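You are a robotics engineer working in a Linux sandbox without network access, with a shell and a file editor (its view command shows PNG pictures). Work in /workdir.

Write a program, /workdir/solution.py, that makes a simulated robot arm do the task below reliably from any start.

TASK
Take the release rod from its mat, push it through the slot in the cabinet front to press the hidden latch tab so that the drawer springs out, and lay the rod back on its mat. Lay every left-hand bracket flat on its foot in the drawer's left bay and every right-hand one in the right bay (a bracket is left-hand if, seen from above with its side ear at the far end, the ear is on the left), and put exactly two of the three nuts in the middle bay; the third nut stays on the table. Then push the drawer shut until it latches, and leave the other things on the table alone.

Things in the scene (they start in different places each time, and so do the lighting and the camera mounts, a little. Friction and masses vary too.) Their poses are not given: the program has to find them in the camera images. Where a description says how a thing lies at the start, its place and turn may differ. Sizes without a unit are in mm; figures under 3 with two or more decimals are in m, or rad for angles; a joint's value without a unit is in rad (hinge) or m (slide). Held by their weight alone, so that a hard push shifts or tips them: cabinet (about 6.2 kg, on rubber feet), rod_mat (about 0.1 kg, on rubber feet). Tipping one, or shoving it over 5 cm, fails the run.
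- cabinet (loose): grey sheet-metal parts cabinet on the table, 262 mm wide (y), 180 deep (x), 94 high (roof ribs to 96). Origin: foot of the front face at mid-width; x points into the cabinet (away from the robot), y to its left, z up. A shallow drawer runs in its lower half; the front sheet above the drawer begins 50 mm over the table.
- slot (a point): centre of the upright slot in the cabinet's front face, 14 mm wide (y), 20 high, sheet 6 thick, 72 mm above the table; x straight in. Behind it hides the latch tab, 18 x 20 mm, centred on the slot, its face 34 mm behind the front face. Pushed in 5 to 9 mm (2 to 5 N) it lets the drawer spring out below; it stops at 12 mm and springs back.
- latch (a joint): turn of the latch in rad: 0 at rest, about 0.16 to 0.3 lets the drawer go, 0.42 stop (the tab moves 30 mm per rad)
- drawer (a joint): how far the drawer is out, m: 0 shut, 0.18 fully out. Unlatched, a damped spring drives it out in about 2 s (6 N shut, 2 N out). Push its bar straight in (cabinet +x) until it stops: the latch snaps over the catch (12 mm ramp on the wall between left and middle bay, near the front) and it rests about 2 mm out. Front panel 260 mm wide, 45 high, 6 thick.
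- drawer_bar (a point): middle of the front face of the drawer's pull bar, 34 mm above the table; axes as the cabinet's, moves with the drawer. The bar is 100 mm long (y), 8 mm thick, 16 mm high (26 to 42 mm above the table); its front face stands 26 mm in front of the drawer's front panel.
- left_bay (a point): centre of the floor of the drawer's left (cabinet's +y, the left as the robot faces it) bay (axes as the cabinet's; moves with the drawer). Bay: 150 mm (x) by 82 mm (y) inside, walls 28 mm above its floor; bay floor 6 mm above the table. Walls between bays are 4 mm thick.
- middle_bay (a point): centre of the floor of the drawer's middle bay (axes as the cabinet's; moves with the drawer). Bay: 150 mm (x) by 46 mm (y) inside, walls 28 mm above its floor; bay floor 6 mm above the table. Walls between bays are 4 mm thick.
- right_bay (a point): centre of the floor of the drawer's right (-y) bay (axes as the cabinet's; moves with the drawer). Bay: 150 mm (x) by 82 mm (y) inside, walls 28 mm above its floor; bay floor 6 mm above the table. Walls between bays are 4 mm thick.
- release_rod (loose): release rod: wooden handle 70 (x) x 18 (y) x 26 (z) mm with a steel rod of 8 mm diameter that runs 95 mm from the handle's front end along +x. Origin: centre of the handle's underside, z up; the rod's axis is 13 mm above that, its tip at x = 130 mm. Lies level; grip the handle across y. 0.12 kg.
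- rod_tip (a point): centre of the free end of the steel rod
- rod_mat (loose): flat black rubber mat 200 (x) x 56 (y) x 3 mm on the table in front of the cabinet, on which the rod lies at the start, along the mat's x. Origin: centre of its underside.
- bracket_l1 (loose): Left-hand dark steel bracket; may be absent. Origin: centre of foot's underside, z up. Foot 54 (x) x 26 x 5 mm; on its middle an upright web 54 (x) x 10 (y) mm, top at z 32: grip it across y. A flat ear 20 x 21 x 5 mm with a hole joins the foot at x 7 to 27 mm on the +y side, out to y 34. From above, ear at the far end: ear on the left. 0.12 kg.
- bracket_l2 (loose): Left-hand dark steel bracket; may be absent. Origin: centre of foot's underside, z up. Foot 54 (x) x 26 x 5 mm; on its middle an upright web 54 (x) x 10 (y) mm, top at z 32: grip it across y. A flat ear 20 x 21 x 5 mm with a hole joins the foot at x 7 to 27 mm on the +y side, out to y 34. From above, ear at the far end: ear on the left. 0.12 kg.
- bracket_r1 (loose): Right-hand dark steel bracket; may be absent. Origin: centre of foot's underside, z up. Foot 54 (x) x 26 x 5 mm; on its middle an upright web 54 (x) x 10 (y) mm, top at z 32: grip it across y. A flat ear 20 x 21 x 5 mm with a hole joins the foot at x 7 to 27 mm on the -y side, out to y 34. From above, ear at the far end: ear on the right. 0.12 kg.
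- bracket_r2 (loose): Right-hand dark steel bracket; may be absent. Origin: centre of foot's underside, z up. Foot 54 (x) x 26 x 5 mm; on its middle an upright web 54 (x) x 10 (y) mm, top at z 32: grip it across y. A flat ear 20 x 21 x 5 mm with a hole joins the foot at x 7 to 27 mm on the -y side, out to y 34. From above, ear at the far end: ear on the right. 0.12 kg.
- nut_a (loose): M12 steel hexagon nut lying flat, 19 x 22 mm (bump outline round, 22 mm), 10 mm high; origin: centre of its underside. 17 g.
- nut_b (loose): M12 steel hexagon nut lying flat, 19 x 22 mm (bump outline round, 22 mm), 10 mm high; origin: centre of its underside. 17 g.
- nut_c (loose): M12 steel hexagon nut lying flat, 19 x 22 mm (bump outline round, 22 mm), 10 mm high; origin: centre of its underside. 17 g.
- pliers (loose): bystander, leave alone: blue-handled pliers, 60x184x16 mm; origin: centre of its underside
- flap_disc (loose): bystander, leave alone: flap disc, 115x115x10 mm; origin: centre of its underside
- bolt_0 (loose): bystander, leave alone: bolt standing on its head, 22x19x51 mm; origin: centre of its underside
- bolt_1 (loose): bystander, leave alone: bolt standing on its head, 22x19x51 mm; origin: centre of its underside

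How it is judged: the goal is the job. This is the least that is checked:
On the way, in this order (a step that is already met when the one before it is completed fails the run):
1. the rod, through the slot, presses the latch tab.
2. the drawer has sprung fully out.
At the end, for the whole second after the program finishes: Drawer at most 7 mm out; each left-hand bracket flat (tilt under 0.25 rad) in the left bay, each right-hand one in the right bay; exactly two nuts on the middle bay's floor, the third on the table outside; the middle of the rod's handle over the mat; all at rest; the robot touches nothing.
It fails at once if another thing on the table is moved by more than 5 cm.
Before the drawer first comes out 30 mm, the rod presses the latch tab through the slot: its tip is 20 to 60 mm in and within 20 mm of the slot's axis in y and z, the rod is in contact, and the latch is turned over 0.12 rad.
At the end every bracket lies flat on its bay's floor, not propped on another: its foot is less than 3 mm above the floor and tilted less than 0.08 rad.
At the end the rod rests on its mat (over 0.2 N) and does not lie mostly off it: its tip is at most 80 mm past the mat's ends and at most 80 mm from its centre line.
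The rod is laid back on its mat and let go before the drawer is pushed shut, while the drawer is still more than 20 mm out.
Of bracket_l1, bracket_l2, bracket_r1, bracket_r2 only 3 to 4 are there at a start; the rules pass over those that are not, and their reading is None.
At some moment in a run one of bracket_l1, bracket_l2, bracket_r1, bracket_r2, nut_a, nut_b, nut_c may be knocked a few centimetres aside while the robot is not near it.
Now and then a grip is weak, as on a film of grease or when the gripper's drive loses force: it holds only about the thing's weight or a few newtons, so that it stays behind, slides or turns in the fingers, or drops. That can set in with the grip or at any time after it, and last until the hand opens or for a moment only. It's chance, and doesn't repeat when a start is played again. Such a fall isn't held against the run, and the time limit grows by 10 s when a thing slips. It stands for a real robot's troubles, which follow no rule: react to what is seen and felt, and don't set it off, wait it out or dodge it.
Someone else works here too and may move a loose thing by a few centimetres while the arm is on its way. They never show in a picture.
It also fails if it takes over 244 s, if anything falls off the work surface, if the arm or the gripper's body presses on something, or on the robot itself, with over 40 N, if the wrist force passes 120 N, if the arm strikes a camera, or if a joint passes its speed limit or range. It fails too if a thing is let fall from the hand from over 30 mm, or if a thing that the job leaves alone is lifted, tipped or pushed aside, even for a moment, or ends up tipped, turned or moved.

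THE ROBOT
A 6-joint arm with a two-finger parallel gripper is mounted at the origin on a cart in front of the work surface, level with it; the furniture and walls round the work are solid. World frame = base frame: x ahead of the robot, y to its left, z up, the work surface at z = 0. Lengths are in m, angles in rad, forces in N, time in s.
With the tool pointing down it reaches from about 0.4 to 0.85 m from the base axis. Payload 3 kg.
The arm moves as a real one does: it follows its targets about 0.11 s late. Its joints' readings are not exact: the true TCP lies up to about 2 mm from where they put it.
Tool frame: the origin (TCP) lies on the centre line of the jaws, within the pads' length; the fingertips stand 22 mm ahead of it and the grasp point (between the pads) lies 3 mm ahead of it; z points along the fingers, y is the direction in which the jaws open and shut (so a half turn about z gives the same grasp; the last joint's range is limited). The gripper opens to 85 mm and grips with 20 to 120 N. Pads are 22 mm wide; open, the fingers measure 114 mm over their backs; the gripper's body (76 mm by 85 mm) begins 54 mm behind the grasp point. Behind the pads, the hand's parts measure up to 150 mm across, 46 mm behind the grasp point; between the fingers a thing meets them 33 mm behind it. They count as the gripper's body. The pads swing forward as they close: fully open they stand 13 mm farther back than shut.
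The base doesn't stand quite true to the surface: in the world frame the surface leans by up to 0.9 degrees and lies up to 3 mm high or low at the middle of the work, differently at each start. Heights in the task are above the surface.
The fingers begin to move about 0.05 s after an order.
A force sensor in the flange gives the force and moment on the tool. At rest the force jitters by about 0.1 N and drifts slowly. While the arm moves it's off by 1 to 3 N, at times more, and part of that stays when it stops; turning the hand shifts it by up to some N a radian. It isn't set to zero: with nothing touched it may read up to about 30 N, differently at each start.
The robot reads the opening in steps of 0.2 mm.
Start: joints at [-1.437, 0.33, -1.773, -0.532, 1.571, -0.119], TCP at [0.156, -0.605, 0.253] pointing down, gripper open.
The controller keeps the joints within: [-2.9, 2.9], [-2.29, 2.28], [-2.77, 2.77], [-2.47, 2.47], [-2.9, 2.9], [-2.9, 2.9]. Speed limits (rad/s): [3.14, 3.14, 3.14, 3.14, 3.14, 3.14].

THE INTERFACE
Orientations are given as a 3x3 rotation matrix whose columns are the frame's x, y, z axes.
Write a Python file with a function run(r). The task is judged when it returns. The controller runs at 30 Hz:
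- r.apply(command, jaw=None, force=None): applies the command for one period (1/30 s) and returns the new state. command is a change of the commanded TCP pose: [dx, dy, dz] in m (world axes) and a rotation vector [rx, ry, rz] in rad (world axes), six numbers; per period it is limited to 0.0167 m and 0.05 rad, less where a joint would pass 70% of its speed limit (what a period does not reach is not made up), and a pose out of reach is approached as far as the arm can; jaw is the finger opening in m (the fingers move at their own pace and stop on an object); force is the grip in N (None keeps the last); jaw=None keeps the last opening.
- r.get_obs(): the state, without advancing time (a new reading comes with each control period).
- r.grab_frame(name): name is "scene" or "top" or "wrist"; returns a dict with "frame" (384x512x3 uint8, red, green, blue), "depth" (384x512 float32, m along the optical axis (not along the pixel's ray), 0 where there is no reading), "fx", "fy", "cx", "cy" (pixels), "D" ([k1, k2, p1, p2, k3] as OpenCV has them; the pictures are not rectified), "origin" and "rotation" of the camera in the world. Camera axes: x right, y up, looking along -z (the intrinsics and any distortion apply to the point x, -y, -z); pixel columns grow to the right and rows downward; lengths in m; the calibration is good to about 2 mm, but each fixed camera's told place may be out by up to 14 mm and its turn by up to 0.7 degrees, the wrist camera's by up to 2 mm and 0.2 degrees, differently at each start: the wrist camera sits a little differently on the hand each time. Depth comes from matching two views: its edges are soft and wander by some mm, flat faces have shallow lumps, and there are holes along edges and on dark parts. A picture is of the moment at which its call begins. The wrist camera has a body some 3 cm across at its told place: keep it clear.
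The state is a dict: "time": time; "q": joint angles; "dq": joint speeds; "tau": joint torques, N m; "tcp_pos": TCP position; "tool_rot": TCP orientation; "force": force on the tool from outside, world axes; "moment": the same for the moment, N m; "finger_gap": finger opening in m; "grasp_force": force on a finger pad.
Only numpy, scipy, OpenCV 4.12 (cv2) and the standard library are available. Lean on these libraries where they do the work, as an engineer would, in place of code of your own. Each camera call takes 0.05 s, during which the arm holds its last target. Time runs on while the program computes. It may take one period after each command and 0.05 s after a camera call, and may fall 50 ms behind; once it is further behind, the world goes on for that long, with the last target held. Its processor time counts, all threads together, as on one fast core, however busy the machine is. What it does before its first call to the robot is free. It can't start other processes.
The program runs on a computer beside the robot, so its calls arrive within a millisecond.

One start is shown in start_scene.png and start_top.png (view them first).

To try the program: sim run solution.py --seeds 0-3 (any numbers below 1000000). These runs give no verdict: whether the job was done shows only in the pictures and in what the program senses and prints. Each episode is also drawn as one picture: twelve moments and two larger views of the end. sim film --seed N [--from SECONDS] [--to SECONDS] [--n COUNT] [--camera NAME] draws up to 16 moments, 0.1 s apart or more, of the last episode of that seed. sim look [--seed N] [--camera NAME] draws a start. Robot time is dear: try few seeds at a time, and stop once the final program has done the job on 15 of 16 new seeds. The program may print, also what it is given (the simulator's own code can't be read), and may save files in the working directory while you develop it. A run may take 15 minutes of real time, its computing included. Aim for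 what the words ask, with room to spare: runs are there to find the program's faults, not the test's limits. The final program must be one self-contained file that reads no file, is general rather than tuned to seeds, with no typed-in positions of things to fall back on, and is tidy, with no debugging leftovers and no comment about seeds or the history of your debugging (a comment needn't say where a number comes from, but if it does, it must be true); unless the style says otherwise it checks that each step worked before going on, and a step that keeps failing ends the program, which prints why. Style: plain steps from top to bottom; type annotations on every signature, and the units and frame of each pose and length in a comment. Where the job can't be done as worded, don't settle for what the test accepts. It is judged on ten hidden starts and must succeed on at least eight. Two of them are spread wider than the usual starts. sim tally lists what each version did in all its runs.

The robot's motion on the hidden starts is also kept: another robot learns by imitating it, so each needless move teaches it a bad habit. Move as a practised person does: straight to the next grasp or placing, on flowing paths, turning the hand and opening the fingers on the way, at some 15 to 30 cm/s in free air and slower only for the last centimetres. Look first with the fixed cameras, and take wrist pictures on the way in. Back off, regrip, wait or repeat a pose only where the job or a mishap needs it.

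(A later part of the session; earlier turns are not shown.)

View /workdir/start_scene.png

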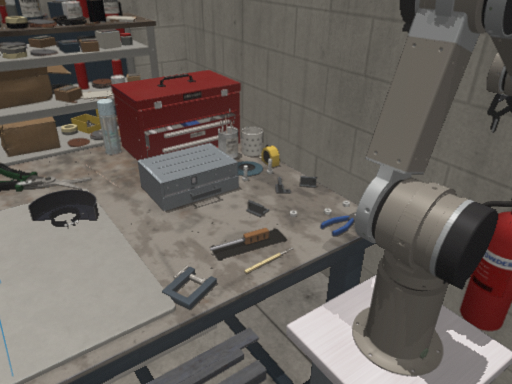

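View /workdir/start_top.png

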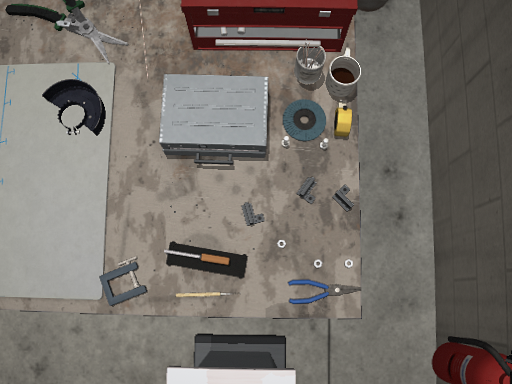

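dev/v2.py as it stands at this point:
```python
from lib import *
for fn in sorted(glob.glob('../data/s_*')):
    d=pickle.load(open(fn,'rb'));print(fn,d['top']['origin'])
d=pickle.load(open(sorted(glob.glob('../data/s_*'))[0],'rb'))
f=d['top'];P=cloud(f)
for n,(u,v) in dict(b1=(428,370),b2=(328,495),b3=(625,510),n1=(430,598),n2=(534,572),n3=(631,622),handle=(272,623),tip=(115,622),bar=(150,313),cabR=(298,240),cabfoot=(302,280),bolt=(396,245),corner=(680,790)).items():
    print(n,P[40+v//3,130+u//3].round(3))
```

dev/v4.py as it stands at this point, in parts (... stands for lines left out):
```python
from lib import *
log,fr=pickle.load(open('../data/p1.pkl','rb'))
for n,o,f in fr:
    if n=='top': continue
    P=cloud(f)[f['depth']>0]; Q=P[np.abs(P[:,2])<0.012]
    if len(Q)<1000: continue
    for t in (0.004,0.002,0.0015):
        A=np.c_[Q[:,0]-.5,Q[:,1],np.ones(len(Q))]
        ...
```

```bash
cd /workdir; cat > solution.py <<'E'
"""Open the cabinet's drawer with the release rod, stow the brackets and two nuts, shut it.

Lengths are in m, angles in rad, forces in N, times in s. A Pose is a 4x4 matrix. Frames:
  table    the world frame, levelled onto the measured work surface (z is the height over it);
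           every pose and point is in this frame unless its comment names another
  hand     at the TCP, x as the tool's, y along the jaws' travel, z from the fingers to the wrist
  cabinet  as in the task; the drawer frame is the same frame drawn out with the drawer
  rod      at the middle of the handle, on the rod's axis, x towards the tip
  part     a bracket's or nut's own frame, as in the task (a nut's x points to a corner)
"""
from __future__ import annotations

from collections.abc import Callable
from dataclasses import dataclass
from functools import lru_cache
from typing import Any

import cv2
import numpy as np
from scipy.optimize import least_squares
from scipy.spatial.transform import Rotation

Array = np.ndarray
Pose = np.ndarray

# Motion
PERIOD = 1 / 30         # s
FAST = 0.27             # m/s, in free air
SLOW = 0.11             # m/s, the last centimetres to a grasp or a placing
CREEP = 0.03            # m/s, up to a contact
TURN_RATE = 1.2         # rad/s
RAMP = 0.36             # s, to get up to speed
YAW_RANGE = 2.1         # rad, table frame: the hand's yaw that the last joint always allows
GRIP = 60.0             # N
BUMP = 10.0             # N, a change of force that means an unplanned contact
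TRIES = 5

# Hand
FINGERTIP = 0.022       # m, hand frame: the fingertips' distance below the TCP
FINGER = 0.0145         # m, thickness of a finger
PAD = 0.011             # m, half the width of a pad
LEAN = -0.45            # rad, pitch with the rod, so that the camera sees its tip and the slot
CARRY = 0.060           # m, least height of a carried thing's underside
CRUISE = 0.115          # m, least height of the TCP of the empty hand between things
HOVER = 0.075           # m, height of the TCP at the last picture before a grasp

# Things. A shape is a list of rounded boxes: centre x y z, half sizes x y z, edge radius, in m.
CABINET = np.array([[0.090, 0, 0.072, 0.090, 0.131, 0.022, 0],      # cabinet frame
                    [0.090, 0.128, 0.025, 0.090, 0.003, 0.025, 0],
                    [0.090, -0.128, 0.025, 0.090, 0.003, 0.025, 0]])
DRAWER = np.array([[-0.003, 0, 0.0255, 0.003, 0.130, 0.0225, 0],    # drawer frame: panel, bar, walls
                   [-0.028, 0, 0.034, 0.004, 0.050, 0.008, 0.002],
                   [0.152, 0, 0.020, 0.002, 0.113, 0.014, 0],
                   *[[0.075, y, 0.020, 0.075, 0.002, 0.014, 0] for y in (-0.111, -0.025, 0.025, 0.111)]])
ROD = np.array([[0, 0, 0, 0.035, 0.009, 0.013, 0.003],              # rod frame
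                [0.0825, 0, 0, 0.0475, 0.004, 0.004, 0.004]])
LEFT_BRACKET = np.array([[0, 0, 0.0025, 0.027, 0.013, 0.0025, 0],   # part frame: foot, web, ear
                         [0, 0, 0.016, 0.027, 0.005, 0.016, 0],
                         [0.017, 0.0235, 0.0025, 0.010, 0.0105, 0.0025, 0]])
NUT = np.array([[0, 0, 0.005, 0.010, 0.010, 0.005, 0]])             # part frame
ROD_TIP = 0.130         # m, rod frame x
SLOT_HEIGHT = 0.072     # m, cabinet frame z
TAB = 0.034             # m, cabinet frame x of the latch tab's face
BAR = -0.032            # m, drawer frame x of the bar's front face
TRAVEL = 0.180          # m, the drawer fully out
FLOOR = 0.006           # m, drawer frame z of the bays' floor
BAY_LENGTH = 0.150      # m, from drawer frame x = 0
SIDE_BAY = 0.068        # m, drawer frame y of the left bay's centre; the right one mirrors it
MAT = np.array([0.100, 0.028, 0.003])   # m, half length, half width, thickness

# Plan-view grid over the arm's reach
CELL = 0.002                            # m
GRID_CORNER = np.array([0.24, -0.46])   # m, table frame x, y
GRID_SHAPE = (340, 460)


class Failure(Exception):
    """The job can't go on."""


class Mishap(Exception):
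    """A step went wrong in a way that another try may mend."""


# ---------------------------------------------------------------- geometry

def frame(x: float = 0, y: float = 0, z: float = 0, yaw: float = 0, pitch: float = 0, roll: float = 0) -> Pose:
    pose = np.eye(4)
    pose[:3, :3] = Rotation.from_euler("ZYX", [yaw, pitch, roll]).as_matrix()
    pose[:3, 3] = x, y, z
    return pose


def numbers(pose: Pose) -> Array:
    """The arguments of frame() that give this pose."""
    return np.r_[pose[:3, 3], Rotation.from_matrix(pose[:3, :3]).as_euler("ZYX", suppress_warnings=True)]


def yaw_of(pose: Pose) -> float:
    return float(np.arctan2(pose[1, 0], pose[0, 0]))


def wrap(angle: float, period: float = 2 * np.pi) -> float:
    return (angle + period / 2) % period - period / 2


def at_height(pose: Pose, z: float) -> Pose:
    moved = pose.copy()
    moved[2, 3] = z
    return moved


def apart(a: Pose, b: Pose) -> float:
    """Distance in plan view, m."""
    return float(np.linalg.norm(a[:2, 3] - b[:2, 3]))


def into(pose: Pose, points: Array) -> Array:
    """Points (m) expressed in the frame of the pose."""
    return (points - pose[:3, 3].astype(points.dtype)) @ pose[:3, :3].astype(points.dtype)


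def out_of(pose: Pose, points: Array) -> Array:
    """Points (m) given in the frame of the pose, expressed in its parent frame."""
    return points @ pose[:3, :3].T.astype(points.dtype) + pose[:3, 3].astype(points.dtype)


def between(values: Array, low: float, high: float) -> Array:
    return (values > low) & (values < high)


def thinned(points: Array, count: int) -> Array:
    return points[::len(points) // count + 1]


def distance_to(shape: Array, points: Array) -> Array:
    """Signed distance (m) from points in the shape's frame to its surface."""
    beyond = np.abs(points[:, None] - shape[:, :3]) - shape[:, 3:6] + shape[:, 6:]
    outside = np.sqrt((np.maximum(beyond, 0) ** 2).sum(2))
    return (outside + np.minimum(beyond.max(2), 0) - shape[:, 6]).min(1)


def corners(shape: Array) -> Array:
    signs = np.array([[x, y, z] for x in (-1, 1) for y in (-1, 1) for z in (-1, 1)])
    return (shape[:, None, :3] + signs * shape[:, None, 3:6]).reshape(-1, 3)


def fit_shape(shape: Array, points: Array, guess: Pose, free: list[int], scale: float) -> tuple[Pose, float]:
    """Lay a shape onto points, moving it only in the `free` numbers of its own frame.

    Points farther off than `scale` (m) count for little. Also returns the share that fit.
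    """
    near = into(guess, thinned(points, 350)).astype(float)
    units = np.array([1, 1, 1, 15, 15, 15])[free] * scale

    def step(values: Array) -> Pose:
        change = np.zeros(6)
        change[free] = values * units
        return frame(*change)

    def misfit(values: Array) -> Array:
        return np.r_[distance_to(shape, into(step(values), near)) / scale, 0.2 * values]

    result = least_squares(misfit, np.zeros(len(free)), loss="cauchy", max_nfev=10, xtol=1e-2, ftol=1e-3)
    return guess @ step(result.x), float(np.mean(np.abs(result.fun[:len(near)]) * scale < 0.002))


def fit_plane(points: Array, bands: tuple[float, ...]) -> tuple[Array, Array]:
    """The plane z = ax + by + c (m) near z = 0, fitted in narrowing bands (m), and the points on it."""
    plane = np.zeros(3)
    for band in bands:
        on = points[np.abs(points[:, 2] - points[:, :2] @ plane[:2] - plane[2]) < band]
        if len(on) < 200:
            return np.zeros(3), on[:0]
        plane = np.linalg.lstsq(np.c_[on[:, :2], np.ones(len(on))], on[:, 2], rcond=None)[0]
    return plane, on


def plane_frame(plane: Array) -> Pose:
    return frame(z=plane[2], pitch=-np.arctan(plane[0]), roll=np.arctan(plane[1]))


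def oblong(points: Array) -> tuple[Pose, float, float]:
    """Plan-view rectangle round points: pose (x along it, z at their median), length, width (m)."""
    (x, y), (a, b), degrees = cv2.minAreaRect(points[:, :2].astype(np.float32) * 1000)
    yaw = np.radians(degrees) + (np.pi / 2 if b > a else 0)
    return frame(x / 1000, y / 1000, np.median(points[:, 2]), wrap(yaw, np.pi)), max(a, b) / 1000, min(a, b) / 1000


def cells(points: Array) -> tuple[Array, Array]:
    """Grid row and column of points; those beyond the grid land on its rim."""
    return tuple(np.clip(((points[..., k] - GRID_CORNER[k]) / CELL).astype(np.int32), 0, GRID_SHAPE[k] - 1)
                 for k in (0, 1))


def cell_points(chosen: Array, heights: Array) -> Array:
    rows, columns = np.nonzero(chosen)
    return np.c_[GRID_CORNER + (np.c_[rows, columns] + 0.5) * CELL, heights[rows, columns]]


def footprint(points: Array) -> Array:
    image = np.zeros(GRID_SHAPE, np.uint8)
    image[cells(points)] = 1
    return image


def disc(radius: float) -> Array:
    """Round kernel on the grid; radius in m."""
    return cv2.getStructuringElement(cv2.MORPH_ELLIPSE, (2 * round(radius / CELL) + 1,) * 2)


def clusters(points: Array, least: int) -> list[Array]:
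    """Groups of at least `least` points that hang together in plan view."""
    _, labels = cv2.connectedComponents(cv2.dilate(footprint(points), np.ones((2, 2), np.uint8)))
    label = labels[cells(points)]
    return [points[label == k] for k in np.flatnonzero(np.bincount(label) >= least)]


# ---------------------------------------------------------------- the arm

@dataclass
class Stroke:
    """A straight move that starts and ends smoothly. Strokes that overlap in time round their corner."""
    change: Array       # the six numbers of frame(), m and rad
    ramp: float         # s
    duration: float     # s
    clock: float = 0.0  # s

    def still_to_go(self) -> Array:
        def run_up(t: float) -> float:
            u = min(max(t / self.ramp, 0.0), 1.0)
            return self.ramp * (u ** 3 - u ** 4 / 2) + max(t - self.ramp, 0.0)

        cruise = self.duration - self.ramp
        return self.change * (1 - (run_up(self.clock) - run_up(self.clock - cruise)) / cruise)


class Arm:
    """Moves the hand in the table frame by overlapping strokes."""
    TOOL_TO_HAND = np.diag([1.0, -1.0, -1.0, 1.0])

    def __init__(self, robot: Any) -> None:
        self.robot = robot
        self.state = robot.get_obs()
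        self.table = np.eye(4)          # the table frame in the world frame
        self.sent = self.hand           # commanded hand pose, world frame
        self.goal = self.hand           # hand pose once all strokes have ended
        self.strokes: list[Stroke] = []
        self.jaw = self.gap             # ordered opening, m
        self.held_width = 0.0           # m; 0 with an empty hand

    @property
    def hand(self) -> Pose:
        """The measured hand pose."""
        tool = np.eye(4)
        tool[:3, :3], tool[:3, 3] = self.state["tool_rot"], self.state["tcp_pos"]
        return np.linalg.inv(self.table) @ tool @ self.TOOL_TO_HAND

    @property
    def gap(self) -> float:
        return self.state["finger_gap"]

    def target(self) -> Pose:
        return frame(*(numbers(self.goal) - sum(stroke.still_to_go() for stroke in self.strokes)))

    def add_stroke(self, change: Array, speed: float) -> None:
        cruise = max(np.linalg.norm(change[:3]) / speed, np.linalg.norm(change[3:]) / TURN_RATE)
        ramp = RAMP * np.sqrt(min(max(speed / FAST, 0.3), 1.0))
        if cruise < ramp:
            cruise = ramp = max(np.sqrt(cruise * ramp), 0.1)
        self.strokes.append(Stroke(change, ramp, cruise + ramp))

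    def move(self, goal: Pose, speed: float = FAST) -> None:
        """Add a stroke from the present goal to a new one; speed in m/s."""
        self.add_stroke(numbers(goal) - numbers(self.goal), speed)
        self.goal = goal

    def set_table(self, table: Pose) -> None:
        """Adopt a better table frame (given in the world frame) without a jump of the hand."""
        self.table = table
        self.add_stroke(numbers(self.target()) - numbers(np.linalg.inv(table) @ self.sent), CREEP)

    def tick(self, pace: float = 1.0) -> None:
        pace *= min(1.0, (1.6 / max(np.abs(self.state["dq"]).max(), 1e-3)) ** 2)
        for stroke in self.strokes:
            stroke.clock += PERIOD * pace
        self.strokes = [stroke for stroke in self.strokes if stroke.clock < stroke.duration]
        target = self.table @ self.target()
        turn = Rotation.from_matrix(target[:3, :3] @ self.sent[:3, :3].T).as_rotvec()
        self.state = self.robot.apply(np.r_[target[:3, 3] - self.sent[:3, 3], turn], jaw=self.jaw, force=GRIP)
        self.sent = target

    def run(self, lead: float = 0.0, limit: float = np.inf) -> bool:
        """Go on until `lead` s of the strokes are left. Stop, returning False, at `limit` N of contact."""
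        unloaded = self.state["force"]
        while any(stroke.duration - stroke.clock > lead for stroke in self.strokes):
            self.tick()
            if np.linalg.norm(self.state["force"] - unloaded) > limit:
                self.strokes, self.goal = [], self.hand
                self.tick()
                return False
            if self.gap < self.held_width - 0.006:
                self.held_width = 0.0
                self.brake()
                raise Mishap("it slipped out of the fingers")
        return True

    def brake(self) -> None:
        for pace in np.linspace(0.9, 0.1, 7):
            self.tick(pace)
        self.goal, self.strokes = self.target(), []

    def wait(self, seconds: float) -> None:
        for _ in range(round(seconds / PERIOD)):
            self.tick()

    def resync(self) -> None:
        """With the arm at rest, forget any motion that the controller left out."""
        off = numbers(np.linalg.inv(self.goal) @ self.hand)
        if not self.strokes and (np.linalg.norm(off[:3]) > 0.003 or np.linalg.norm(off[3:]) > 0.02):
            self.goal = self.hand
            self.sent = self.table @ self.goal

    def close(self) -> None:
        self.jaw = 0.0
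        self.wait(0.15)
        for _ in range(30):
            before = self.gap
            self.tick()
            if before - self.gap < 0.0003 and (self.state["grasp_force"] > GRIP / 2 or self.gap < 0.003):
                break
        self.resync()

    def open(self, gap: float) -> None:
        """Let go; gap in m."""
        self.jaw, self.held_width = gap, 0.0
        for _ in range(30):
            self.tick()
            if self.gap > gap - 0.003:
                break


# ---------------------------------------------------------------- pictures

@lru_cache
def pixel_rays(fx: float, fy: float, cx: float, cy: float, distortion: tuple[float, ...]) -> Array:
    """Each pixel's ray, camera frame, at unit depth."""
    u, v = np.meshgrid(np.arange(512, dtype=np.float32), np.arange(384, dtype=np.float32))
    matrix = np.array([[fx, 0, cx], [0, fy, cy], [0, 0, 1]])
    flat = cv2.undistortPoints(np.dstack([u, v]).reshape(-1, 1, 2), matrix, np.array(distortion)).reshape(-1, 2)
    return np.c_[flat[:, 0], -flat[:, 1], -np.ones(len(flat), np.float32)]


class View:
    """One picture, with a point (m, table frame) for each pixel."""

    def __init__(self, picture: dict[str, Any], table: Pose) -> None:
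        self.picture = picture
        self.depth = cv2.medianBlur(picture["depth"], 3)
        self.hsv = cv2.cvtColor(picture["frame"], cv2.COLOR_RGB2HSV)
        camera = np.eye(4)
        camera[:3, :3], camera[:3, 3] = picture["rotation"], picture["origin"]
        self.camera = np.linalg.inv(table) @ camera
        rays = pixel_rays(picture["fx"], picture["fy"], picture["cx"], picture["cy"], tuple(picture["D"]))
        self.points = out_of(self.camera, rays * self.depth.reshape(-1, 1))
        self.z = self.points[:, 2]
        self.valid = self.depth.ravel() > 0
        self.crisp = cv2.morphologyEx(self.depth, cv2.MORPH_GRADIENT, np.ones((3, 3), np.uint8)).ravel() < 0.004
        self.wooden = cv2.inRange(self.hsv, (4, 105, 35), (19, 255, 255)).ravel() > 0
        self.brightness = self.hsv[..., 2].ravel()

    def level(self, bands: tuple[float, ...]) -> Array:
        """Put the table's surface at z = 0. Returns points on it as they were measured before."""
        plane, surface = fit_plane(self.points[::61][self.valid[::61]], bands)
        self.z -= self.points @ np.array([plane[0], plane[1], 0], np.float32) + np.float32(plane[2])
        self.camera[2, 3] -= self.camera[:2, 3] @ plane[:2] + plane[2]
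        return surface

    def drop_fingers(self, hand: Pose, gap: float) -> None:
        x, y, z = into(hand, self.points).T
        fingers = self.valid & (np.abs(x) < 0.045) & (np.abs(y) < 0.09) & (z > -FINGERTIP - 0.004)
        fingers &= (np.abs(y) > gap / 2 - 0.001) & (np.abs(x) < PAD + 0.005) | (z > 0.018)
        self.valid &= cv2.dilate(fingers.reshape(self.depth.shape).astype(np.uint8), np.ones((7, 7), np.uint8)).ravel() == 0

    def sample(self, image: Array, points: Array) -> tuple[Array, Array]:
        """An image's values (0 outside it) at a 2-D array of points, and the points' depths, m."""
        x, y, z = np.moveaxis(into(self.camera, points), -1, 0)
        u, v = x / -z, y / z
        k1, k2, _, _, k3 = self.picture["D"]
        square = np.minimum(u * u + v * v, 1.0)
        bend = 1 + square * (k1 + square * (k2 + square * k3))
        columns = self.picture["fx"] * u * bend + self.picture["cx"]
        rows = self.picture["fy"] * v * bend + self.picture["cy"]
        return cv2.remap(image, columns.astype(np.float32), rows.astype(np.float32), cv2.INTER_LINEAR), -z


# ---------------------------------------------------------------- finding things

@dataclass(eq=False)
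class Part:
    kind: str           # "bracket" or "nut"
    pose: Pose
    side: int = 0       # a bracket's hand: 1 left, -1 right, 0 not known yet
    seen: bool = True   # whether the wrist camera has seen it where it is

    @property
    def shape(self) -> Array:
        if self.kind == "nut":
            return NUT
        return LEFT_BRACKET * [1, self.side, 1, 1, 1, 1, 1] if self.side else LEFT_BRACKET[:2]

    @property
    def width(self) -> float:
        """Across the grip, m."""
        return 0.019 if self.kind == "nut" else 0.010


def spot_cabinet(view: View) -> Pose:
    """The cabinet in the top picture, by its roof."""
    roof = between(view.z, 0.080, 0.110) & view.valid
    roof = cv2.morphologyEx(roof.reshape(view.depth.shape).astype(np.uint8), cv2.MORPH_OPEN, np.ones((5, 5), np.uint8))
    for group in clusters(view.points[roof.ravel() > 0], 3000):
        pose, length, width = oblong(group)
        if abs(length - 0.262) < 0.03 and abs(width - 0.180) < 0.03:
            return frame(*pose[:2, 3], 0, wrap(yaw_of(pose) + np.pi / 2, np.pi)) @ frame(x=-0.090)
    raise Failure("the top camera doesn't show the cabinet")


def spot_rod(view: View) -> Pose | None:
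    """The rod, roughly, by its wooden handle and the side on which the steel sticks out."""
    for group in clusters(view.points[view.valid & view.wooden & between(view.z, 0.010, 0.075)], 80):
        pose, length, width = oblong(group)
        if between(length, 0.035, 0.085) and width < 0.040:
            x, y, z = into(pose, view.points[view.valid & (view.z > 0.004)]).T
            beside = (np.abs(y) < 0.008) & between(np.abs(x), 0.045, 0.120)
            ahead, behind = (np.maximum(z[beside & (x * end > 0)] + pose[2, 3], 0).clip(0, pose[2, 3]).sum() for end in (1, -1))
            return pose @ frame(z=-0.012, yaw=0 if ahead > behind else np.pi)
    return None


def spot_parts(view: View) -> list[Part]:
    """Likely brackets (grey ridges) and nuts (bright rings) in the top picture."""
    reachable = view.valid & between(np.hypot(view.points[:, 0], view.points[:, 1]), 0.36, 0.88)
    parts = []
    for group in clusters(view.points[reachable & (view.z > 0.013)], 30):
        pose, length, width = oblong(group)
        saturation = np.median(view.sample(view.hsv[..., 1].copy(), group[None])[0])
        if between(length, 0.040, 0.070) and width < 0.028 and between(group[:, 2].max(), 0.017, 0.042) and saturation < 70:
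            parts.append(Part("bracket", at_height(pose, 0), seen=False))
    radius = np.hypot(*np.mgrid[-7:8, -7:8])    # pixels
    ring, hole, round_it = between(radius, 2.2, 3.9), radius < 1.2, between(radius, 5.2, 7.2)
    light = np.log(view.hsv[..., 2].astype(np.float32) + 10)
    on_ring, in_hole, outside = (cv2.filter2D(light, -1, k / k.sum()) for k in (ring, hole, round_it))
    score = np.minimum(on_ring - in_hole, on_ring - outside)
    peaks = (score > 0.12) & (score == cv2.dilate(score, np.ones((9, 9), np.uint8)))
    tall = cv2.dilate((view.valid & (view.z > 0.016)).reshape(score.shape).astype(np.uint8), np.ones((7, 7), np.uint8))
    found = np.flatnonzero(peaks.ravel() & reachable & (tall.ravel() == 0) & (view.z > -0.008))
    for pixel in found[np.argsort(-score.ravel()[found])][:3]:
        parts.append(Part("nut", frame(*view.points[pixel, :2]), seen=False))
    return parts


def find_brackets(points: Array) -> list[Part]:
    """Upright brackets among crisp points whose z is the height over what they stand on."""
    found = []
    for web in clusters(points[between(points[:, 2], 0.029, 0.036)], 60):
        pose, length, width = oblong(web)
        if not (between(length, 0.044, 0.060) and between(width, 0.003, 0.015)):
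            continue
        x, y, _ = into(pose, web).T
        slope, offset = np.polyfit(x, y, 1)
        pose = at_height(pose, 0) @ frame(y=offset, yaw=np.arctan(slope))
        x, y, z = into(pose, points[np.abs(points[:, :2] - pose[:2, 3].astype(np.float32)).max(1) < 0.042]).T
        place = between(np.abs(x), 0.010, 0.024) & between(np.abs(y), 0.017, 0.031)
        votes = between(z, 0.0036, 0.0075).astype(float) - (z < 0.0025)
        quarters = [(end, side) for end in (1, -1) for side in (1, -1)]
        scores = np.array([votes[place & (x * end > 0) & (y * side > 0)].sum() for end, side in quarters]) / len(web)
        runner_up, best = np.argsort(scores)[-2:]
        end, side = quarters[best]
        sure = scores[best] - scores[runner_up] > 0.15 and (scores[best] > 0.1 or scores[best] > -0.03 > scores[runner_up])
        found.append(Part("bracket", pose @ frame(yaw=0 if end > 0 else np.pi), end * side if sure else 0))
    return found


def find_nuts(points: Array) -> list[Part]:
    """Nuts among points whose z is the height over what they lie on."""
    radius = np.hypot(*np.mgrid[-9:10, -9:10]) * CELL
    ring, hole, round_it = between(radius, 0.0065, 0.0097), radius < 0.003, between(radius, 0.0145, 0.018)
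    kernel = ring / ring.sum() - 0.3 * hole / hole.sum() - 1.2 * round_it / round_it.sum()
    rim = points[between(points[:, 2], 0.007, 0.0135)]
    score = cv2.filter2D(footprint(rim).astype(np.float32), -1, kernel)
    score[cv2.dilate(footprint(points[points[:, 2] > 0.016]), disc(0.008)) > 0] = 0
    found = []
    for peak in cell_points((score > 0.6) & (score == cv2.dilate(score, np.ones((9, 9), np.uint8))), score):
        if any(apart(nut.pose, frame(*peak)) < 0.015 for nut in found):
            continue
        top = rim[(np.linalg.norm(rim[:, :2] - peak[:2], axis=1) < 0.014) & (rim[:, 2] > 0.008)]
        if len(top) < 30:
            continue
        centre = top[:, :2].mean(0)
        spokes = (top[:, :2] - centre) @ [1, 1j]
        outer = spokes[np.abs(spokes) > 0.008]
        found.append(Part("nut", frame(*centre, 0, np.angle(np.sum(outer ** 6)) / 6)))
    return found


def fit_rod(view: View, guess: Pose) -> Pose | None:
    """The rod's pose from a wrist picture and a rough pose."""
    chosen = np.flatnonzero(view.valid & view.crisp & (view.z > 0.009))
    x, y, z = into(guess, view.points[chosen]).T
    wooden = view.wooden[chosen]
    handle = view.points[chosen[wooden & (np.abs(x) < 0.09) & (np.abs(y) < 0.025)]]
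    if len(handle) < 100:
        return None
    front = np.percentile(into(guess, handle)[:, 0], 99.5)
    steel = view.points[chosen[~wooden & between(x, front + 0.012, front + 0.085) & (np.abs(y) < 0.012) & between(z, -0.008, 0.03)]]
    if len(steel) < 100:
        return None
    for band in (0.006, 0.003, None):
        *direction, x0, y0, z0 = cv2.fitLine(steel, cv2.DIST_HUBER, 0.002, 1e-4, 1e-3).ravel()
        dx, dy, dz = np.array(direction) * np.sign(np.dot(direction, guess[:3, 0]))
        axis = frame(x0, y0, z0, np.arctan2(dy, dx), -np.arcsin(dz))
        if band:
            steel = steel[np.linalg.norm(into(axis, steel)[:, 1:], axis=1) < band]
        if len(steel) < 60:
            return None
    front = np.percentile(into(axis, handle)[:, 0], 99.5)
    towards_camera = into(axis, view.camera[:3, 3]) * [0, 1, 1]
    _, y, z = -0.0033 * towards_camera / np.linalg.norm(towards_camera)
    return axis @ frame(front - 0.034, y, z)


def find_slot(view: View, cabinet: Pose) -> float | None:
    """The slot's y in the cabinet frame (m): a hole in the front sheet, inside a dark bezel."""
    step = 0.0005   # m
    ys = np.arange(-0.12, 0.12, step)
    y, z = np.meshgrid(ys, SLOT_HEIGHT + np.arange(0, 0.008, 0.001))
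    face = out_of(cabinet, np.dstack([np.zeros_like(y), y, z]))
    depth, expected = view.sample(view.depth, face)
    light, _ = view.sample(view.hsv[..., 2].astype(np.float32), face)
    hole = ((depth > expected + 0.006) | (depth < 0.02)) & (light > 0)
    offset = np.abs(np.arange(-30, 31) * step)
    inside, bezel, sheet = (between(offset, *span) for span in ((-1, 0.007), (0.0075, 0.0110), (0.0110, 0.0145)))
    openness = np.convolve(hole.mean(0), inside / inside.sum() - sheet / sheet.sum(), "same")
    rough = ys[openness.argmax()]
    if openness.max() < 0.6:
        return None
    contrast = np.convolve(light.mean(0), sheet / sheet.sum() - bezel / bezel.sum(), "same")
    close = np.abs(ys - rough) < 0.0025
    return float(ys[close][contrast[close].argmax()] if contrast[close].max() > 3 else rough)


class Scene:
    """What is known about the table, kept up to date from the wrist pictures."""

    def __init__(self, arm: Arm, cabinet: Pose, rod: Pose) -> None:
        self.arm = arm
        self.cabinet = cabinet
        self.out = 0.002                # m, how far the drawer is out
        self.rod = rod
        self.mat = at_height(rod, 0) @ frame(x=0.030)
        self.parts: list[Part] = []
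        self.bracket_count = 0
        self.heights = np.full(GRID_SHAPE, np.nan, np.float32)      # m; NaN where not seen yet
        self.surface = np.empty((0, 3))                             # points of the table, world frame

    @property
    def drawer(self) -> Pose:
        return self.cabinet @ frame(x=-self.out)

    def look(self) -> View:
        """Take a wrist picture and update the table frame, the cabinet, the parts and the heights."""
        arm = self.arm
        arm.state = arm.robot.get_obs()
        view = View(arm.robot.grab_frame("wrist"), arm.table)
        view.hand = arm.hand
        view.drop_fingers(arm.hand, arm.gap)
        first_views = len(self.surface) < 1200
        surface = view.level((0.015, 0.005, 0.002) if first_views else (0.0025, 0.0015))
        if first_views and len(surface):
            self.surface = np.r_[self.surface, out_of(arm.table, thinned(surface, 400))]
            arm.set_table(plane_frame(fit_plane(self.surface, (0.05,))[0]))
        usable = view.valid.copy()
        if arm.held_width:
            usable &= view.z < CARRY - 0.008
        else:
            crisp = view.points[usable & view.crisp]
            self.heights[cells(crisp)] = crisp[:, 2]
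        self.track_cabinet(view)
        self.track_parts(view, usable)
        return view

    def track_cabinet(self, view: View) -> None:
        points = view.points[::3][(view.valid & view.crisp & between(view.z, 0.016, 0.10))[::3]]
        x, y, z = into(self.cabinet, points).T
        panel = x[between(z, 0.044, 0.0495) & between(x, -TRAVEL - 0.03, 0) & between(np.abs(y), 0.04, 0.12)]
        if len(panel) > 25:
            self.out = float(np.clip(-np.median(panel) - 0.003, 0, TRAVEL + 0.01))
        shape = np.r_[CABINET, DRAWER - [self.out, 0, 0, 0, 0, 0, 0]]
        near = between(x, -self.out - 0.05, 0.20) & (np.abs(y) < 0.15) & ((z < 0.052) | (x > -0.015))
        near &= (z < 0.090) | (x < 0.01)
        if near.sum() > 500:
            pose, share = fit_shape(shape, points[near], self.cabinet, [0, 1, 3], 0.002)
            if share > 0.4:
                self.cabinet = pose

    def support(self, points: Array) -> Array:
        """Height (m) of what lies under points: the drawer's floor or the table."""
        x, y, _ = into(self.drawer, points).T
        return np.where(between(x, 0, BAY_LENGTH) & (np.abs(y) < 0.113), FLOOR, 0.0)

    def furniture(self, points: Array) -> Array:
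        """Which points belong to the cabinet or to the drawer's panel, bar and walls."""
        x, y, _ = into(self.drawer, points).T
        y = np.abs(y)
        walls = (np.abs(y - 0.025) < 0.004) | (y > 0.107) | (x > BAY_LENGTH - 0.002)
        return ((x > self.out - 0.003) & (x < self.out + 0.19) & (y < 0.136) | between(x, -0.009, 0.002) & (y < 0.133)
                | between(x, BAR - 0.003, 0) & (y < 0.053) | between(x, 0, self.out) & (y < 0.115) & walls)

    def track_parts(self, view: View, usable: Array) -> None:
        chosen = np.flatnonzero(usable & ~view.wooden & (view.z > -0.005))
        points = view.points[chosen]
        points[:, 2] -= self.support(points)
        loose = ~self.furniture(points)
        points, crisp = points[loose], view.crisp[chosen[loose]]
        found = find_brackets(points[crisp]) + find_nuts(points)
        raised, bare = footprint(points[points[:, 2] > 0.007]), footprint(points[points[:, 2] < 0.003])

        def has_left(part: Part) -> bool:
            spots = out_of(part.pose, np.array([[x, y, 0] for x in (-0.008, 0, 0.008) for y in (-0.004, 0, 0.004)]))
            return bare[cells(spots)].sum() > 5 and raised[cells(spots)].sum() < 2

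        unmatched = [part for part in self.parts]
        for new in sorted(found, key=lambda new: min((apart(new.pose, old.pose) for old in self.parts), default=0)):
            new.pose[2, 3] = self.support(new.pose[:3, 3])
            same = [old for old in unmatched if old.kind == new.kind
                    and apart(old.pose, new.pose) < (0.08 if has_left(old) else 0.018)]
            if not same:
                self.parts.append(new)
                continue
            old = min(same, key=lambda old: apart(old.pose, new.pose))
            unmatched.remove(old)
            if not new.side and old.pose[:3, 0] @ new.pose[:3, 0] < 0:
                new.pose = new.pose @ frame(yaw=np.pi)
            old.pose, old.side, old.seen = new.pose, new.side or old.side, True
        self.parts = [part for part in self.parts if not (part in unmatched and has_left(part))]

    def track_rod(self, view: View) -> bool:
        """Find the rod where it lies."""
        for guess in (self.rod, spot_rod(view)):
            pose = None if guess is None else fit_rod(view, guess)
            if pose is not None:
                self.rod = pose
                return True
        return False

    def track_mat(self, view: View) -> None:
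        """Shift the mat by as little as explains the dark patch that is seen of it."""
        surface = view.valid & (np.abs(view.z) < 0.001)
        dark = view.valid & between(view.z, 0.0018, 0.005) & (view.brightness < 0.5 * np.median(view.brightness[surface]))
        points = view.points[dark]
        x, y, _ = into(self.mat, points).T
        groups = clusters(points[(np.abs(x) < MAT[0] + 0.06) & (np.abs(y) < MAT[1] + 0.06)], 500)
        if not groups:
            return
        pose, length, width = oblong(np.concatenate(groups))
        if between(length, 0.11, 0.22) and between(width, 0.05, 0.075):
            pose = frame(*pose[:2, 3], 0, yaw_of(self.mat) + wrap(yaw_of(pose) - yaw_of(self.mat), np.pi))
            slack = max(MAT[0] - length / 2, 0)
            self.mat = pose @ frame(x=np.clip(into(pose, self.mat[:3, 3])[0], -slack, slack))

    def forget(self, shape: Array, pose: Pose) -> None:
        """Take a lifted thing off the height map."""
        points = cell_points(self.heights > 0.002, self.heights)
        own = points[distance_to(shape, into(pose, points)) < 0.005]
        self.heights[cells(own)] = self.support(own)

    def obstacles(self, near: Pose, radius: float) -> Array:
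        """Points on top of whatever stands within `radius` (m) of a pose."""
        x, y = np.meshgrid(np.arange(0, 0.181, 0.006), np.linspace(-0.131, 0.131, 45))
        roof = out_of(self.cabinet, np.c_[x.ravel(), y.ravel(), np.full(x.size, 0.096)])
        points = np.r_[cell_points(self.heights > 0.002, self.heights), roof]
        return points[np.linalg.norm(points[:, :2] - near[:2, 3], axis=1) < radius]

    def bay_of(self, part: Part) -> int | None:
        """1, 0 or -1 for the left, middle or right bay; None outside the drawer."""
        x, y, _ = into(self.drawer, part.pose[:3, 3])
        if not (0 < x < BAY_LENGTH and abs(y) < 0.113):
            return None
        return int(np.sign(y)) if abs(y) > 0.025 else 0

    def in_bay(self, bay: int, kind: str) -> list[Part]:
        return [part for part in self.parts if part.kind == kind and self.bay_of(part) == bay]

    def count(self, kind: str) -> int:
        return sum(part.kind == kind for part in self.parts)


# ---------------------------------------------------------------- planning grasps and places

@dataclass
class Grasp:
    hand: Pose
    opening: float      # m
    room: float = 1.0   # m, from the hand to the nearest other thing


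def hand_room(hand: Pose, opening: float, obstacles: Array) -> float:
    """Least sideways distance (m) from obstacle points to an open hand that comes straight down."""
    x, y, z = into(hand, obstacles).T
    up = z + FINGERTIP      # m, over the fingertips
    half_x = np.interp(up, [0.036, 0.044, 0.066, 0.070], [PAD + 0.001, 0.020, 0.020, 0.038])
    half_y = np.interp(up, [0.0, 0.036, 0.044, 0.082], [opening / 2 + 0.010, opening / 2 + FINGER, opening / 2 + 0.033, 0.066])
    return float(np.maximum(np.abs(x) - half_x, np.abs(y) - half_y)[up > -0.002].min(initial=1.0))


def plan_grasp(scene: Scene, part: Part, from_yaw: float) -> Grasp:
    """The grasp with room round it that turns the hand least from `from_yaw` and on to the bay."""
    obstacles = scene.obstacles(part.pose, 0.095)
    own = np.r_[part.shape, LEFT_BRACKET * [[1], [1], [1]]][:len(part.shape)]
    obstacles = obstacles[(distance_to(own, into(part.pose, obstacles)) > 0.005) & (obstacles[:, 2] > part.pose[2, 3] + 0.004)]
    ahead = yaw_of(scene.cabinet)
    if part.kind == "nut":
        turns, ends = np.arange(6) * np.pi / 3, (ahead - np.pi / 2, ahead + np.pi / 2)
        ways = [(0.0, 0.0035, 0.036, 0.0), (0.0, 0.0035, 0.029, 0.4)]
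    else:
        turns, ends = (0, np.pi), (ahead,)
        ways = [(0.0, 0.012, 0.030, 0.0), (0.0, 0.017, 0.020, 0.4)]
        ways += [(shift, 0.017, 0.020, 0.4 + 60 * abs(shift)) for shift in (-0.008, 0.008, -0.016, 0.016)]
    options = []
    for turn in turns:
        yaw = wrap(yaw_of(part.pose) + turn)
        if abs(yaw) > YAW_RANGE:
            continue
        turning = abs(yaw - from_yaw) + 1.2 * min(abs(yaw - end) for end in ends)
        for shift, tip_height, opening, cost in ways:   # m along the web, m over the underside, m
            hand = frame(*part.pose[:3, 3], yaw) @ frame(x=shift, z=tip_height + FINGERTIP)
            room = hand_room(hand, opening, obstacles)
            options.append((turning + cost + 600 * max(0.006 - room, 0), Grasp(hand, opening, room)))
    return min(options, key=lambda option: option[0])[1]


def plan_rod_grasp(scene: Scene, pitch: float) -> Grasp:
    """Across the handle, near the rod's centre of mass, the pads' lowest corner clear of the ground."""
    yaw = yaw_of(scene.rod)
    if abs(yaw) > YAW_RANGE:
        yaw = wrap(yaw + np.pi)
    x, y, z = out_of(scene.rod, np.array([0.010, 0, 0]))
    underside = z - 0.013 if z > 0.0145 else max(z - 0.009, 0) if z < 0.011 else z - 0.011
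    return Grasp(frame(x, y, underside + 0.004 + PAD * abs(np.sin(pitch)) + FINGERTIP * np.cos(pitch), yaw, pitch), 0.040)


def blocks_drawer(scene: Scene, part: Part) -> bool:
    """Whether the drawer would hit the part, or come too near for the fingers to take it."""
    outline = corners(part.shape)
    if part.kind == "bracket":
        outline = np.r_[outline, [[x, y, 0] for x in (-PAD, PAD) for y in (-0.026, 0.026)]]
    x, y, _ = into(scene.cabinet, out_of(part.pose, outline)).T
    margin = 0.007      # m
    by_panel = between(x, -TRAVEL - 0.006 - margin, 0) & (np.abs(y) < 0.130 + margin)
    by_bar = between(x, -TRAVEL + BAR - margin, 0) & (np.abs(y) < 0.050 + margin)
    return scene.bay_of(part) is None and bool((by_panel | by_bar).any())


def free_spot(scene: Scene, part: Part, grip: Pose) -> Pose:
    """A pose for the part on bare table near the hand, off the drawer's way. Grip: part in hand frame."""
    taken = cv2.medianBlur((~(np.abs(scene.heights) < 0.0028)).astype(np.uint8), 3)
    taken |= cv2.dilate((scene.heights > 0.045).astype(np.uint8), disc(0.024))
    for pose, (back, front), half_width in ((scene.cabinet, (-TRAVEL + BAR, 0), 0.135), (scene.cabinet, (-0.04, 0.22), 0.17),
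                                            (scene.mat, (-MAT[0] - 0.02, MAT[0]), MAT[1] + 0.02)):
        outline = out_of(pose, np.array([[back, -half_width, 0], [back, half_width, 0], [front, half_width, 0], [front, -half_width, 0]]))
        cv2.fillConvexPoly(taken, np.stack(cells(outline)[::-1], 1), 1)
    room = cv2.distanceTransform(1 - taken, cv2.DIST_L2, 5) * CELL
    spots = thinned(cell_points(room > 0.02, np.zeros(GRID_SHAPE)), 1500)
    spots = spots[between(np.hypot(spots[:, 0], spots[:, 1]), 0.43, 0.80)]
    outline = np.r_[corners(part.shape)[::2], [[x, y, 0] for x in (-PAD, PAD) for y in (-0.03, -0.015, 0.015, 0.03)]]
    hand, best, best_cost = scene.arm.goal, None, np.inf
    for yaw in (yaw_of(hand), *np.radians([-90, -60, -30, 0, 30, 60, 90])):
        turned = frame(yaw=yaw + yaw_of(grip))
        least = room[cells(spots[:, None] + out_of(turned, outline))].min(1, initial=1.0)
        cost = np.linalg.norm(spots[:, :2] - hand[:2, 3], axis=1) + 0.05 * abs(yaw - yaw_of(hand)) + 20 * np.maximum(0.022 - least, 0)
        cost[least < 0.006] = np.inf
        if cost.min(initial=np.inf) < best_cost:
            best, best_cost = frame(*spots[cost.argmin()]) @ turned, cost.min()
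    if best is None:
        raise Failure(f"there is no bare spot on the table for the {part.kind} in the drawer's way")
    return best


def free_stretch(scene: Scene, bay: int, ignored: Part | None = None) -> tuple[float, float]:
    """The longest stretch of a bay (m, drawer frame x) with no part in it."""
    edges = [(-1.0, 0.0), (BAY_LENGTH, 1.0)]
    for part in scene.parts:
        if part is not ignored and scene.bay_of(part) == bay:
            x = into(scene.drawer, out_of(part.pose, corners(part.shape)))[:, 0]
            edges.append((x.min(), x.max()))
    edges.sort()
    return max(((a[1], b[0]) for a, b in zip(edges, edges[1:])), key=lambda stretch: stretch[1] - stretch[0])


def bay_spot(scene: Scene, part: Part, grip: Pose) -> Pose:
    """The part's pose in its bay. Grip: the part in the hand frame."""
    if part.kind == "nut":
        others = [into(scene.drawer, nut.pose[:3, 3])[0] for nut in scene.in_bay(0, "nut")]
        x = max((0.048, 0.098), key=lambda x: min((abs(x - other) for other in others), default=0))
        yaw = np.copysign(np.pi / 2, yaw_of(scene.arm.goal) - yaw_of(scene.cabinet))
        return scene.drawer @ frame(x, 0, FLOOR, yaw + yaw_of(grip))
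    start, end = free_stretch(scene, part.side)
    x = start + 0.041 if end - start > 0.095 and start == 0 else (start + end) / 2
    flip = 1 if grip[0, 0] > 0 else -1
    return scene.drawer @ frame(x, part.side * (SIDE_BAY - flip * 0.006), FLOOR, 0 if flip > 0 else np.pi)


def next_part(scene: Scene) -> Part | None:
    """The part to move next; None once all is stowed."""
    brackets = [part for part in scene.parts if part.kind == "bracket"]
    nuts = [part for part in scene.parts if part.kind == "nut"]
    waiting = [part for part in brackets if not part.side or scene.bay_of(part) != part.side]
    astray = [part for part in waiting if scene.bay_of(part) is not None]
    astray += [nut for nut in nuts if scene.bay_of(nut) in (1, -1)]
    for part in waiting:
        if part.side and np.diff(free_stretch(scene, part.side))[0] < 0.062:
            astray += scene.in_bay(part.side, "bracket")
    if len(scene.in_bay(0, "nut")) < 2 and not waiting:
        waiting = [nut for nut in nuts if scene.bay_of(nut) is None]

    def effort(part: Part) -> float:
        grasp = plan_grasp(scene, part, yaw_of(scene.arm.goal))
        return (apart(part.pose, scene.arm.goal) + 0.05 * abs(yaw_of(grasp.hand) - yaw_of(scene.arm.goal))
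                + 50 * max(0.005 - grasp.room, 0) + 0.2 * (not part.seen))

    return min(astray or waiting, key=effort, default=None)


# ---------------------------------------------------------------- moves

def cross(scene: Scene, goal: Pose, hang: float, least: float, jaw: float | None = None) -> None:
    """Rise, then head for the point above a goal, with the corner rounded.

    `hang` (m) is how far the fingers or their load reach below the TCP, `least` (m) the TCP's
    least height on the way, `jaw` (m) the opening to take on the way.
    """
    arm = scene.arm
    way = goal[:2, 3] - arm.goal[:2, 3]
    tops = scene.obstacles(goal, np.linalg.norm(way) + 0.05)
    along = np.clip((tops[:, :2] - arm.goal[:2, 3]) @ way / max(way @ way, 1e-9), 0, 1)
    under = np.linalg.norm(tops[:, :2] - arm.goal[:2, 3] - along[:, None] * way, axis=1) < 0.05
    height = max(least, tops[under, 2].max(initial=0) + 0.010 + hang)
    if arm.goal[2, 3] < height - 0.01:
        arm.move(at_height(arm.goal, height))
        arm.run(lead=0.3)
    if jaw is not None:
        arm.jaw = jaw
    arm.move(at_height(goal, height))


def take(scene: Scene, plan: Callable[[View | None], Grasp], widths: tuple[float, float]) -> None:
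    """Go to a grasp, planning it anew from pictures on the way in, and close on `widths` (m, least and most)."""
    arm = scene.arm
    grasp = plan(None)
    cross(scene, grasp.hand, FINGERTIP, CRUISE, grasp.opening)
    arm.run(lead=0.25)
    for picture in range(6):
        grasp, before = plan(scene.look()), grasp
        arm.jaw = grasp.opening
        shift, turn = apart(grasp.hand, before.hand), abs(yaw_of(grasp.hand) - yaw_of(before.hand))
        if picture and shift < 0.005 and turn < 0.25:
            break
        arm.move(at_height(grasp.hand, max(HOVER, grasp.hand[2, 3] + 0.035)), FAST if shift > 0.02 else 0.16)
        arm.run(lead=0.2 if shift < 0.01 and turn < 0.3 else 0.1)
    else:
        raise Mishap("it doesn't stay in one place")
    if grasp.room < -0.002:
        raise Mishap("there is no room for the fingers")
    arm.move(grasp.hand, SLOW)
    if not arm.run(limit=BUMP):
        raise Mishap("the fingers bumped into something")
    arm.close()
    if not widths[0] < arm.gap < widths[1]:
        gap = arm.gap
        arm.open(max(grasp.opening, gap + 0.008))
        raise Mishap(f"the fingers closed to {gap * 1000:.0f} mm")
    arm.held_width = arm.gap


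def set_down(arm: Arm, hand: Pose) -> None:
    """Lower the load to a hand pose, or until it touches, and let go."""
    if apart(hand, arm.goal) > 0.008 or np.abs(numbers(hand) - numbers(arm.goal))[3:].max() > 0.1:
        arm.move(at_height(hand, arm.goal[2, 3]))
        arm.run(lead=0.15)
    arm.move(at_height(hand, hand[2, 3] + 0.012), 0.16)
    landed = not arm.run(lead=0.2, limit=BUMP)
    if not landed:
        arm.move(hand, 0.05)
        arm.run(limit=BUMP / 2)
    arm.wait(0.07)
    arm.open(arm.gap + 0.011)


def look_from_above(scene: Scene, place: Pose) -> View:
    """After a mishap: see a place (a pose) from higher up, past open fingers."""
    arm = scene.arm
    x, y = place[:2, 3] * max(1.0, 0.43 / np.hypot(*place[:2, 3]))
    cross(scene, frame(x, y, 0, np.clip(yaw_of(arm.goal), -1.6, 1.6)), FINGERTIP, 0.15, 0.06)
    arm.run(lead=0.1)
    return scene.look()


# ---------------------------------------------------------------- steps

def survey(arm: Arm) -> Scene:
    """Find everything with the top camera, then set that right with wrist pictures on the way in."""
    picture = arm.robot.grab_frame("top")
    points = View(picture, np.eye(4)).points[::23]
    in_reach = (points[:, 0] > 0.3) & (np.hypot(points[:, 0], points[:, 1]) < 0.9)
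    top = View(picture, plane_frame(fit_plane(points[in_reach], (0.05, 0.015, 0.006))[0]))
    rod, hints = spot_rod(top), spot_parts(top)
    if rod is None or not hints:
        raise Failure("the top camera doesn't show the rod and the parts")
    scene = Scene(arm, spot_cabinet(top), rod)

    x, y = np.mean([hint.pose[:2, 3] for hint in hints], axis=0)
    arm.jaw = 0.040
    arm.move(frame(x - 0.02, y, 0.22, yaw=0.3, pitch=-0.15))
    for lead in (0.9, 0.4):
        arm.run(lead=lead)
        scene.look()

    shifts = np.array([part.pose[:2, 3] - hint.pose[:2, 3] for part in scene.parts for hint in hints
                       if part.kind == hint.kind and apart(part.pose, hint.pose) < 0.04]).reshape(-1, 2)
    if len(shifts):
        agree = np.linalg.norm(shifts[:, None] - shifts, axis=2) < 0.008
        shift = frame(*shifts[agree[agree.sum(1).argmax()]].mean(0))
        scene.cabinet, scene.rod, scene.mat = shift @ spot_cabinet(top), shift @ scene.rod, shift @ scene.mat
        for hint in hints:
            hint.pose = shift @ hint.pose
    for hint in hints:
        unseen = not scene.heights[cells(hint.pose[:3, 3])] < 0.003
        if unseen and all(apart(hint.pose, part.pose) > 0.02 for part in scene.parts):
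            scene.parts.append(hint)
    scene.bracket_count = min(max(scene.count("bracket"), 3), 4)
    return scene


def move_part(scene: Scene, part: Part, spot_for: Callable[[Scene, Part, Pose], Pose]) -> None:
    """Pick up a part and set it down where `spot_for` says."""
    arm = scene.arm

    def plan(view: View | None) -> Grasp:
        if part not in scene.parts:
            raise Mishap("it isn't where it was")
        return plan_grasp(scene, part, yaw_of(arm.goal))

    take(scene, plan, (part.width - 0.003, part.width + 0.005))
    x, _, z, yaw, _, _ = numbers(np.linalg.inv(arm.hand) @ part.pose)
    grip = frame(x, 0, z, yaw if part.kind == "nut" else np.pi * round(yaw / np.pi))    # part in the hand frame
    scene.parts.remove(part)
    scene.forget(part.shape, part.pose)

    spot = spot_for(scene, part, grip)
    cross(scene, spot @ np.linalg.inv(grip), -z, CARRY - z)
    arm.run(lead=0.25)
    view = scene.look()
    if part.kind == "bracket":
        points = into(view.hand, view.points[view.valid & view.crisp & (view.z > 0.040)])
        points = points[distance_to(part.shape, into(grip, points)) < 0.012]
        if len(points) > 100:
            measured, share = fit_shape(part.shape, points, grip, [0, 1, 2, 4], 0.0015)
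            print("grip", numbers(np.linalg.inv(grip) @ measured).round(4), share)
    if spot_for is bay_spot:
        spot = bay_spot(scene, part, grip)
    set_down(arm, frame(z=0.0005) @ spot @ np.linalg.inv(grip))
    part.pose, part.seen = arm.hand @ grip, False
    scene.parts.append(part)


def clear_the_way(scene: Scene) -> None:
    """Move aside any part that lies where the drawer will run."""
    for _ in range(2 * TRIES):
        blockers = [part for part in scene.parts if blocks_drawer(scene, part)]
        if not blockers:
            return
        try:
            move_part(scene, blockers[0], free_spot)
            print(f"moved a {blockers[0].kind} out of the drawer's way")
        except Mishap as mishap:
            print(f"moving a {blockers[0].kind} aside: {mishap}")
            look_from_above(scene, scene.arm.goal)
    raise Failure("a part can't be moved out of the drawer's way")


def take_rod(scene: Scene, pitch: float) -> Pose:
    """Grasp the rod; returns its pose in the hand frame."""
    def plan(view: View | None) -> Grasp:
        if view is not None:
            scene.track_mat(view)
            if not scene.track_rod(view):
                raise Mishap("the rod isn't in the picture")
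        return plan_rod_grasp(scene, pitch)

    take(scene, plan, (0.014, 0.030))
    scene.forget(ROD, scene.rod)
    x, _, z, yaw, pitch, _ = numbers(np.linalg.inv(scene.arm.hand) @ scene.rod)
    return frame(x, 0, z, np.pi * round(yaw / np.pi), pitch)


def press_latch(scene: Scene, grip: Pose) -> None:
    """Carry the rod to the slot and press the tab. Grip: the rod in the hand frame."""
    arm = scene.arm
    slot_y = 0.0    # m, cabinet frame; the cabinet's middle until the slot is seen

    def hand_for(tip_x: float, rise: float = 0.0) -> Pose:
        """The hand pose with the rod's tip at `tip_x`, `rise` over the slot's axis (m, cabinet frame)."""
        return scene.cabinet @ frame(tip_x - ROD_TIP, slot_y, SLOT_HEIGHT + rise) @ np.linalg.inv(grip)

    arm.move(at_height(arm.goal, arm.goal[2, 3] + 0.05), 0.2)
    arm.run(lead=0.35)
    arm.move(hand_for(-0.035, 0.055))
    arm.run(lead=0.2)
    for tip_x in (-0.010, -0.010):
        view = scene.look()
        seen = fit_rod(view, view.hand @ grip)
        found = find_slot(view, scene.cabinet)
        print("slot", found, None if seen is None else numbers(np.linalg.inv(view.hand @ grip) @ seen).round(4))
        if seen is not None:
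            grip = np.linalg.inv(view.hand) @ seen
        if found is not None:
            slot_y = found
        arm.move(hand_for(tip_x), 0.16)
        arm.run(lead=0.05)
    arm.move(hand_for(TAB - 0.003), 0.07)
    if not arm.run(lead=0.15, limit=7.0):
        raise Failure("hit")
    arm.move(hand_for(TAB + 0.010), CREEP)
    arm.run(limit=9.0)
    arm.wait(0.3)
    arm.move(hand_for(-0.015), 0.16)
    arm.run(lead=0.2)


def lay_rod(scene: Scene, grip: Pose) -> None:
    """Lay the rod on the middle of its mat. Grip: the rod in the hand frame."""
    arm = scene.arm

    def hand() -> Pose:
        axis = 0.013 if arm.held_width < 0.022 else 0.009   # m, over the handle's underside
        return scene.mat @ frame(-0.030, 0, MAT[2] + axis + 0.0005) @ np.linalg.inv(grip)

    arm.move(at_height(hand(), 0.105))
    arm.run(lead=0.25)
    scene.track_mat(scene.look())
    set_down(arm, hand())


def stow_parts(scene: Scene) -> None:
    arm = scene.arm
    for _ in range(14):
        part = next_part(scene)
        if part is None:
            return
        try:
            move_part(scene, part, bay_spot)
            print(f"stowed {part.kind} {part.side}")
        except Mishap as mishap:
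            print(f"stowing a {part.kind}: {mishap}")
            look_from_above(scene, arm.goal)


def shut_drawer(scene: Scene) -> None:
    arm = scene.arm

    def hand_for(out: float) -> Pose:
        """The hand pose with the shut fingers against the bar of a drawer that is `out` m out."""
        return scene.cabinet @ frame(BAR - out, 0, 0.031, pitch=-0.15) @ frame(-PAD, 0, FINGERTIP)

    cross(scene, hand_for(scene.out + 0.012), FINGERTIP, 0.14, 0.0)
    arm.run(lead=0.9)
    scene.look()
    arm.run(lead=0.25)
    scene.look()
    arm.move(hand_for(scene.out + 0.012), 0.2)
    arm.run(lead=0.15, limit=BUMP)
    arm.move(hand_for(0.014), 0.14)
    arm.run(lead=0.2, limit=30)
    arm.move(hand_for(-0.004), 0.025)
    arm.run(limit=15)
    arm.move(hand_for(0.03) @ frame(z=0.06), 0.2)
    arm.run()
    scene.look()
    print("out", scene.out)


def run(r: Any) -> None:
    try:
        scene = survey(Arm(r))
        clear_the_way(scene)
        grip = take_rod(scene, LEAN)
        press_latch(scene, grip)
        lay_rod(scene, grip)
        stow_parts(scene)
        shut_drawer(scene)
    except (Failure, Mishap) as failure:
        print(f"stopped: {failure}")
E
sed -i 's/, suppress_warnings=True//' solution.py
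cat > dev/t1.py <<'E'
import sys;sys.path.insert(0,'..')
from solution import *
import solution as S,pickle,glob,time
np.set_printoptions(suppress=True,precision=4,linewidth=170)
for fn in sorted(glob.glob('../data/s_*')):
    picture=pickle.load(open(fn,'rb'))['top'];t=time.process_time()
    points = View(picture, np.eye(4)).points[::23]
    in_reach = (points[:, 0] > 0.3) & (np.hypot(points[:, 0], points[:, 1]) < 0.9)
    top = View(picture, plane_frame(fit_plane(points[in_reach], (0.05, 0.015, 0.006))[0]))
    print(numbers(spot_cabinet(top)),numbers(spot_rod(top)))
    for p in spot_parts(top): print(p.kind,numbers(p.pose))
    print(time.process_time()-t)
    if '34234' in fn: cab,rod=spot_cabinet(top),spot_rod(top)
log,fr=pickle.load(open('../data/p1.pkl','rb'))
class R:
    def get_obs(s): return s.o
    def grab_frame(s,n): return s.f
r=R();r.o=fr[0][1];arm=Arm(r);sc=Scene(arm,cab,rod)
for n,o,f in fr:
    if n=='top': continue
    r.o,r.f=o,f;t=time.process_time();v=sc.look();print(n,round(time.process_time()-t,3),numbers(sc.cabinet),sc.out)
    for p in sc.parts: print('   ',p.kind,p.side,numbers(p.pose)[:4])
    if 'rod' in n or 'b2' in n: t=time.process_time();print(sc.track_rod(v),numbers(sc.rod));sc.track_mat(v);print(numbers(sc.mat),time.process_time()-t)
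    if 'slot' in n: print('slot',find_slot(v,sc.cabinet))
E
cd dev; OMP_NUM_THREADS=1 python3 t1.py
```

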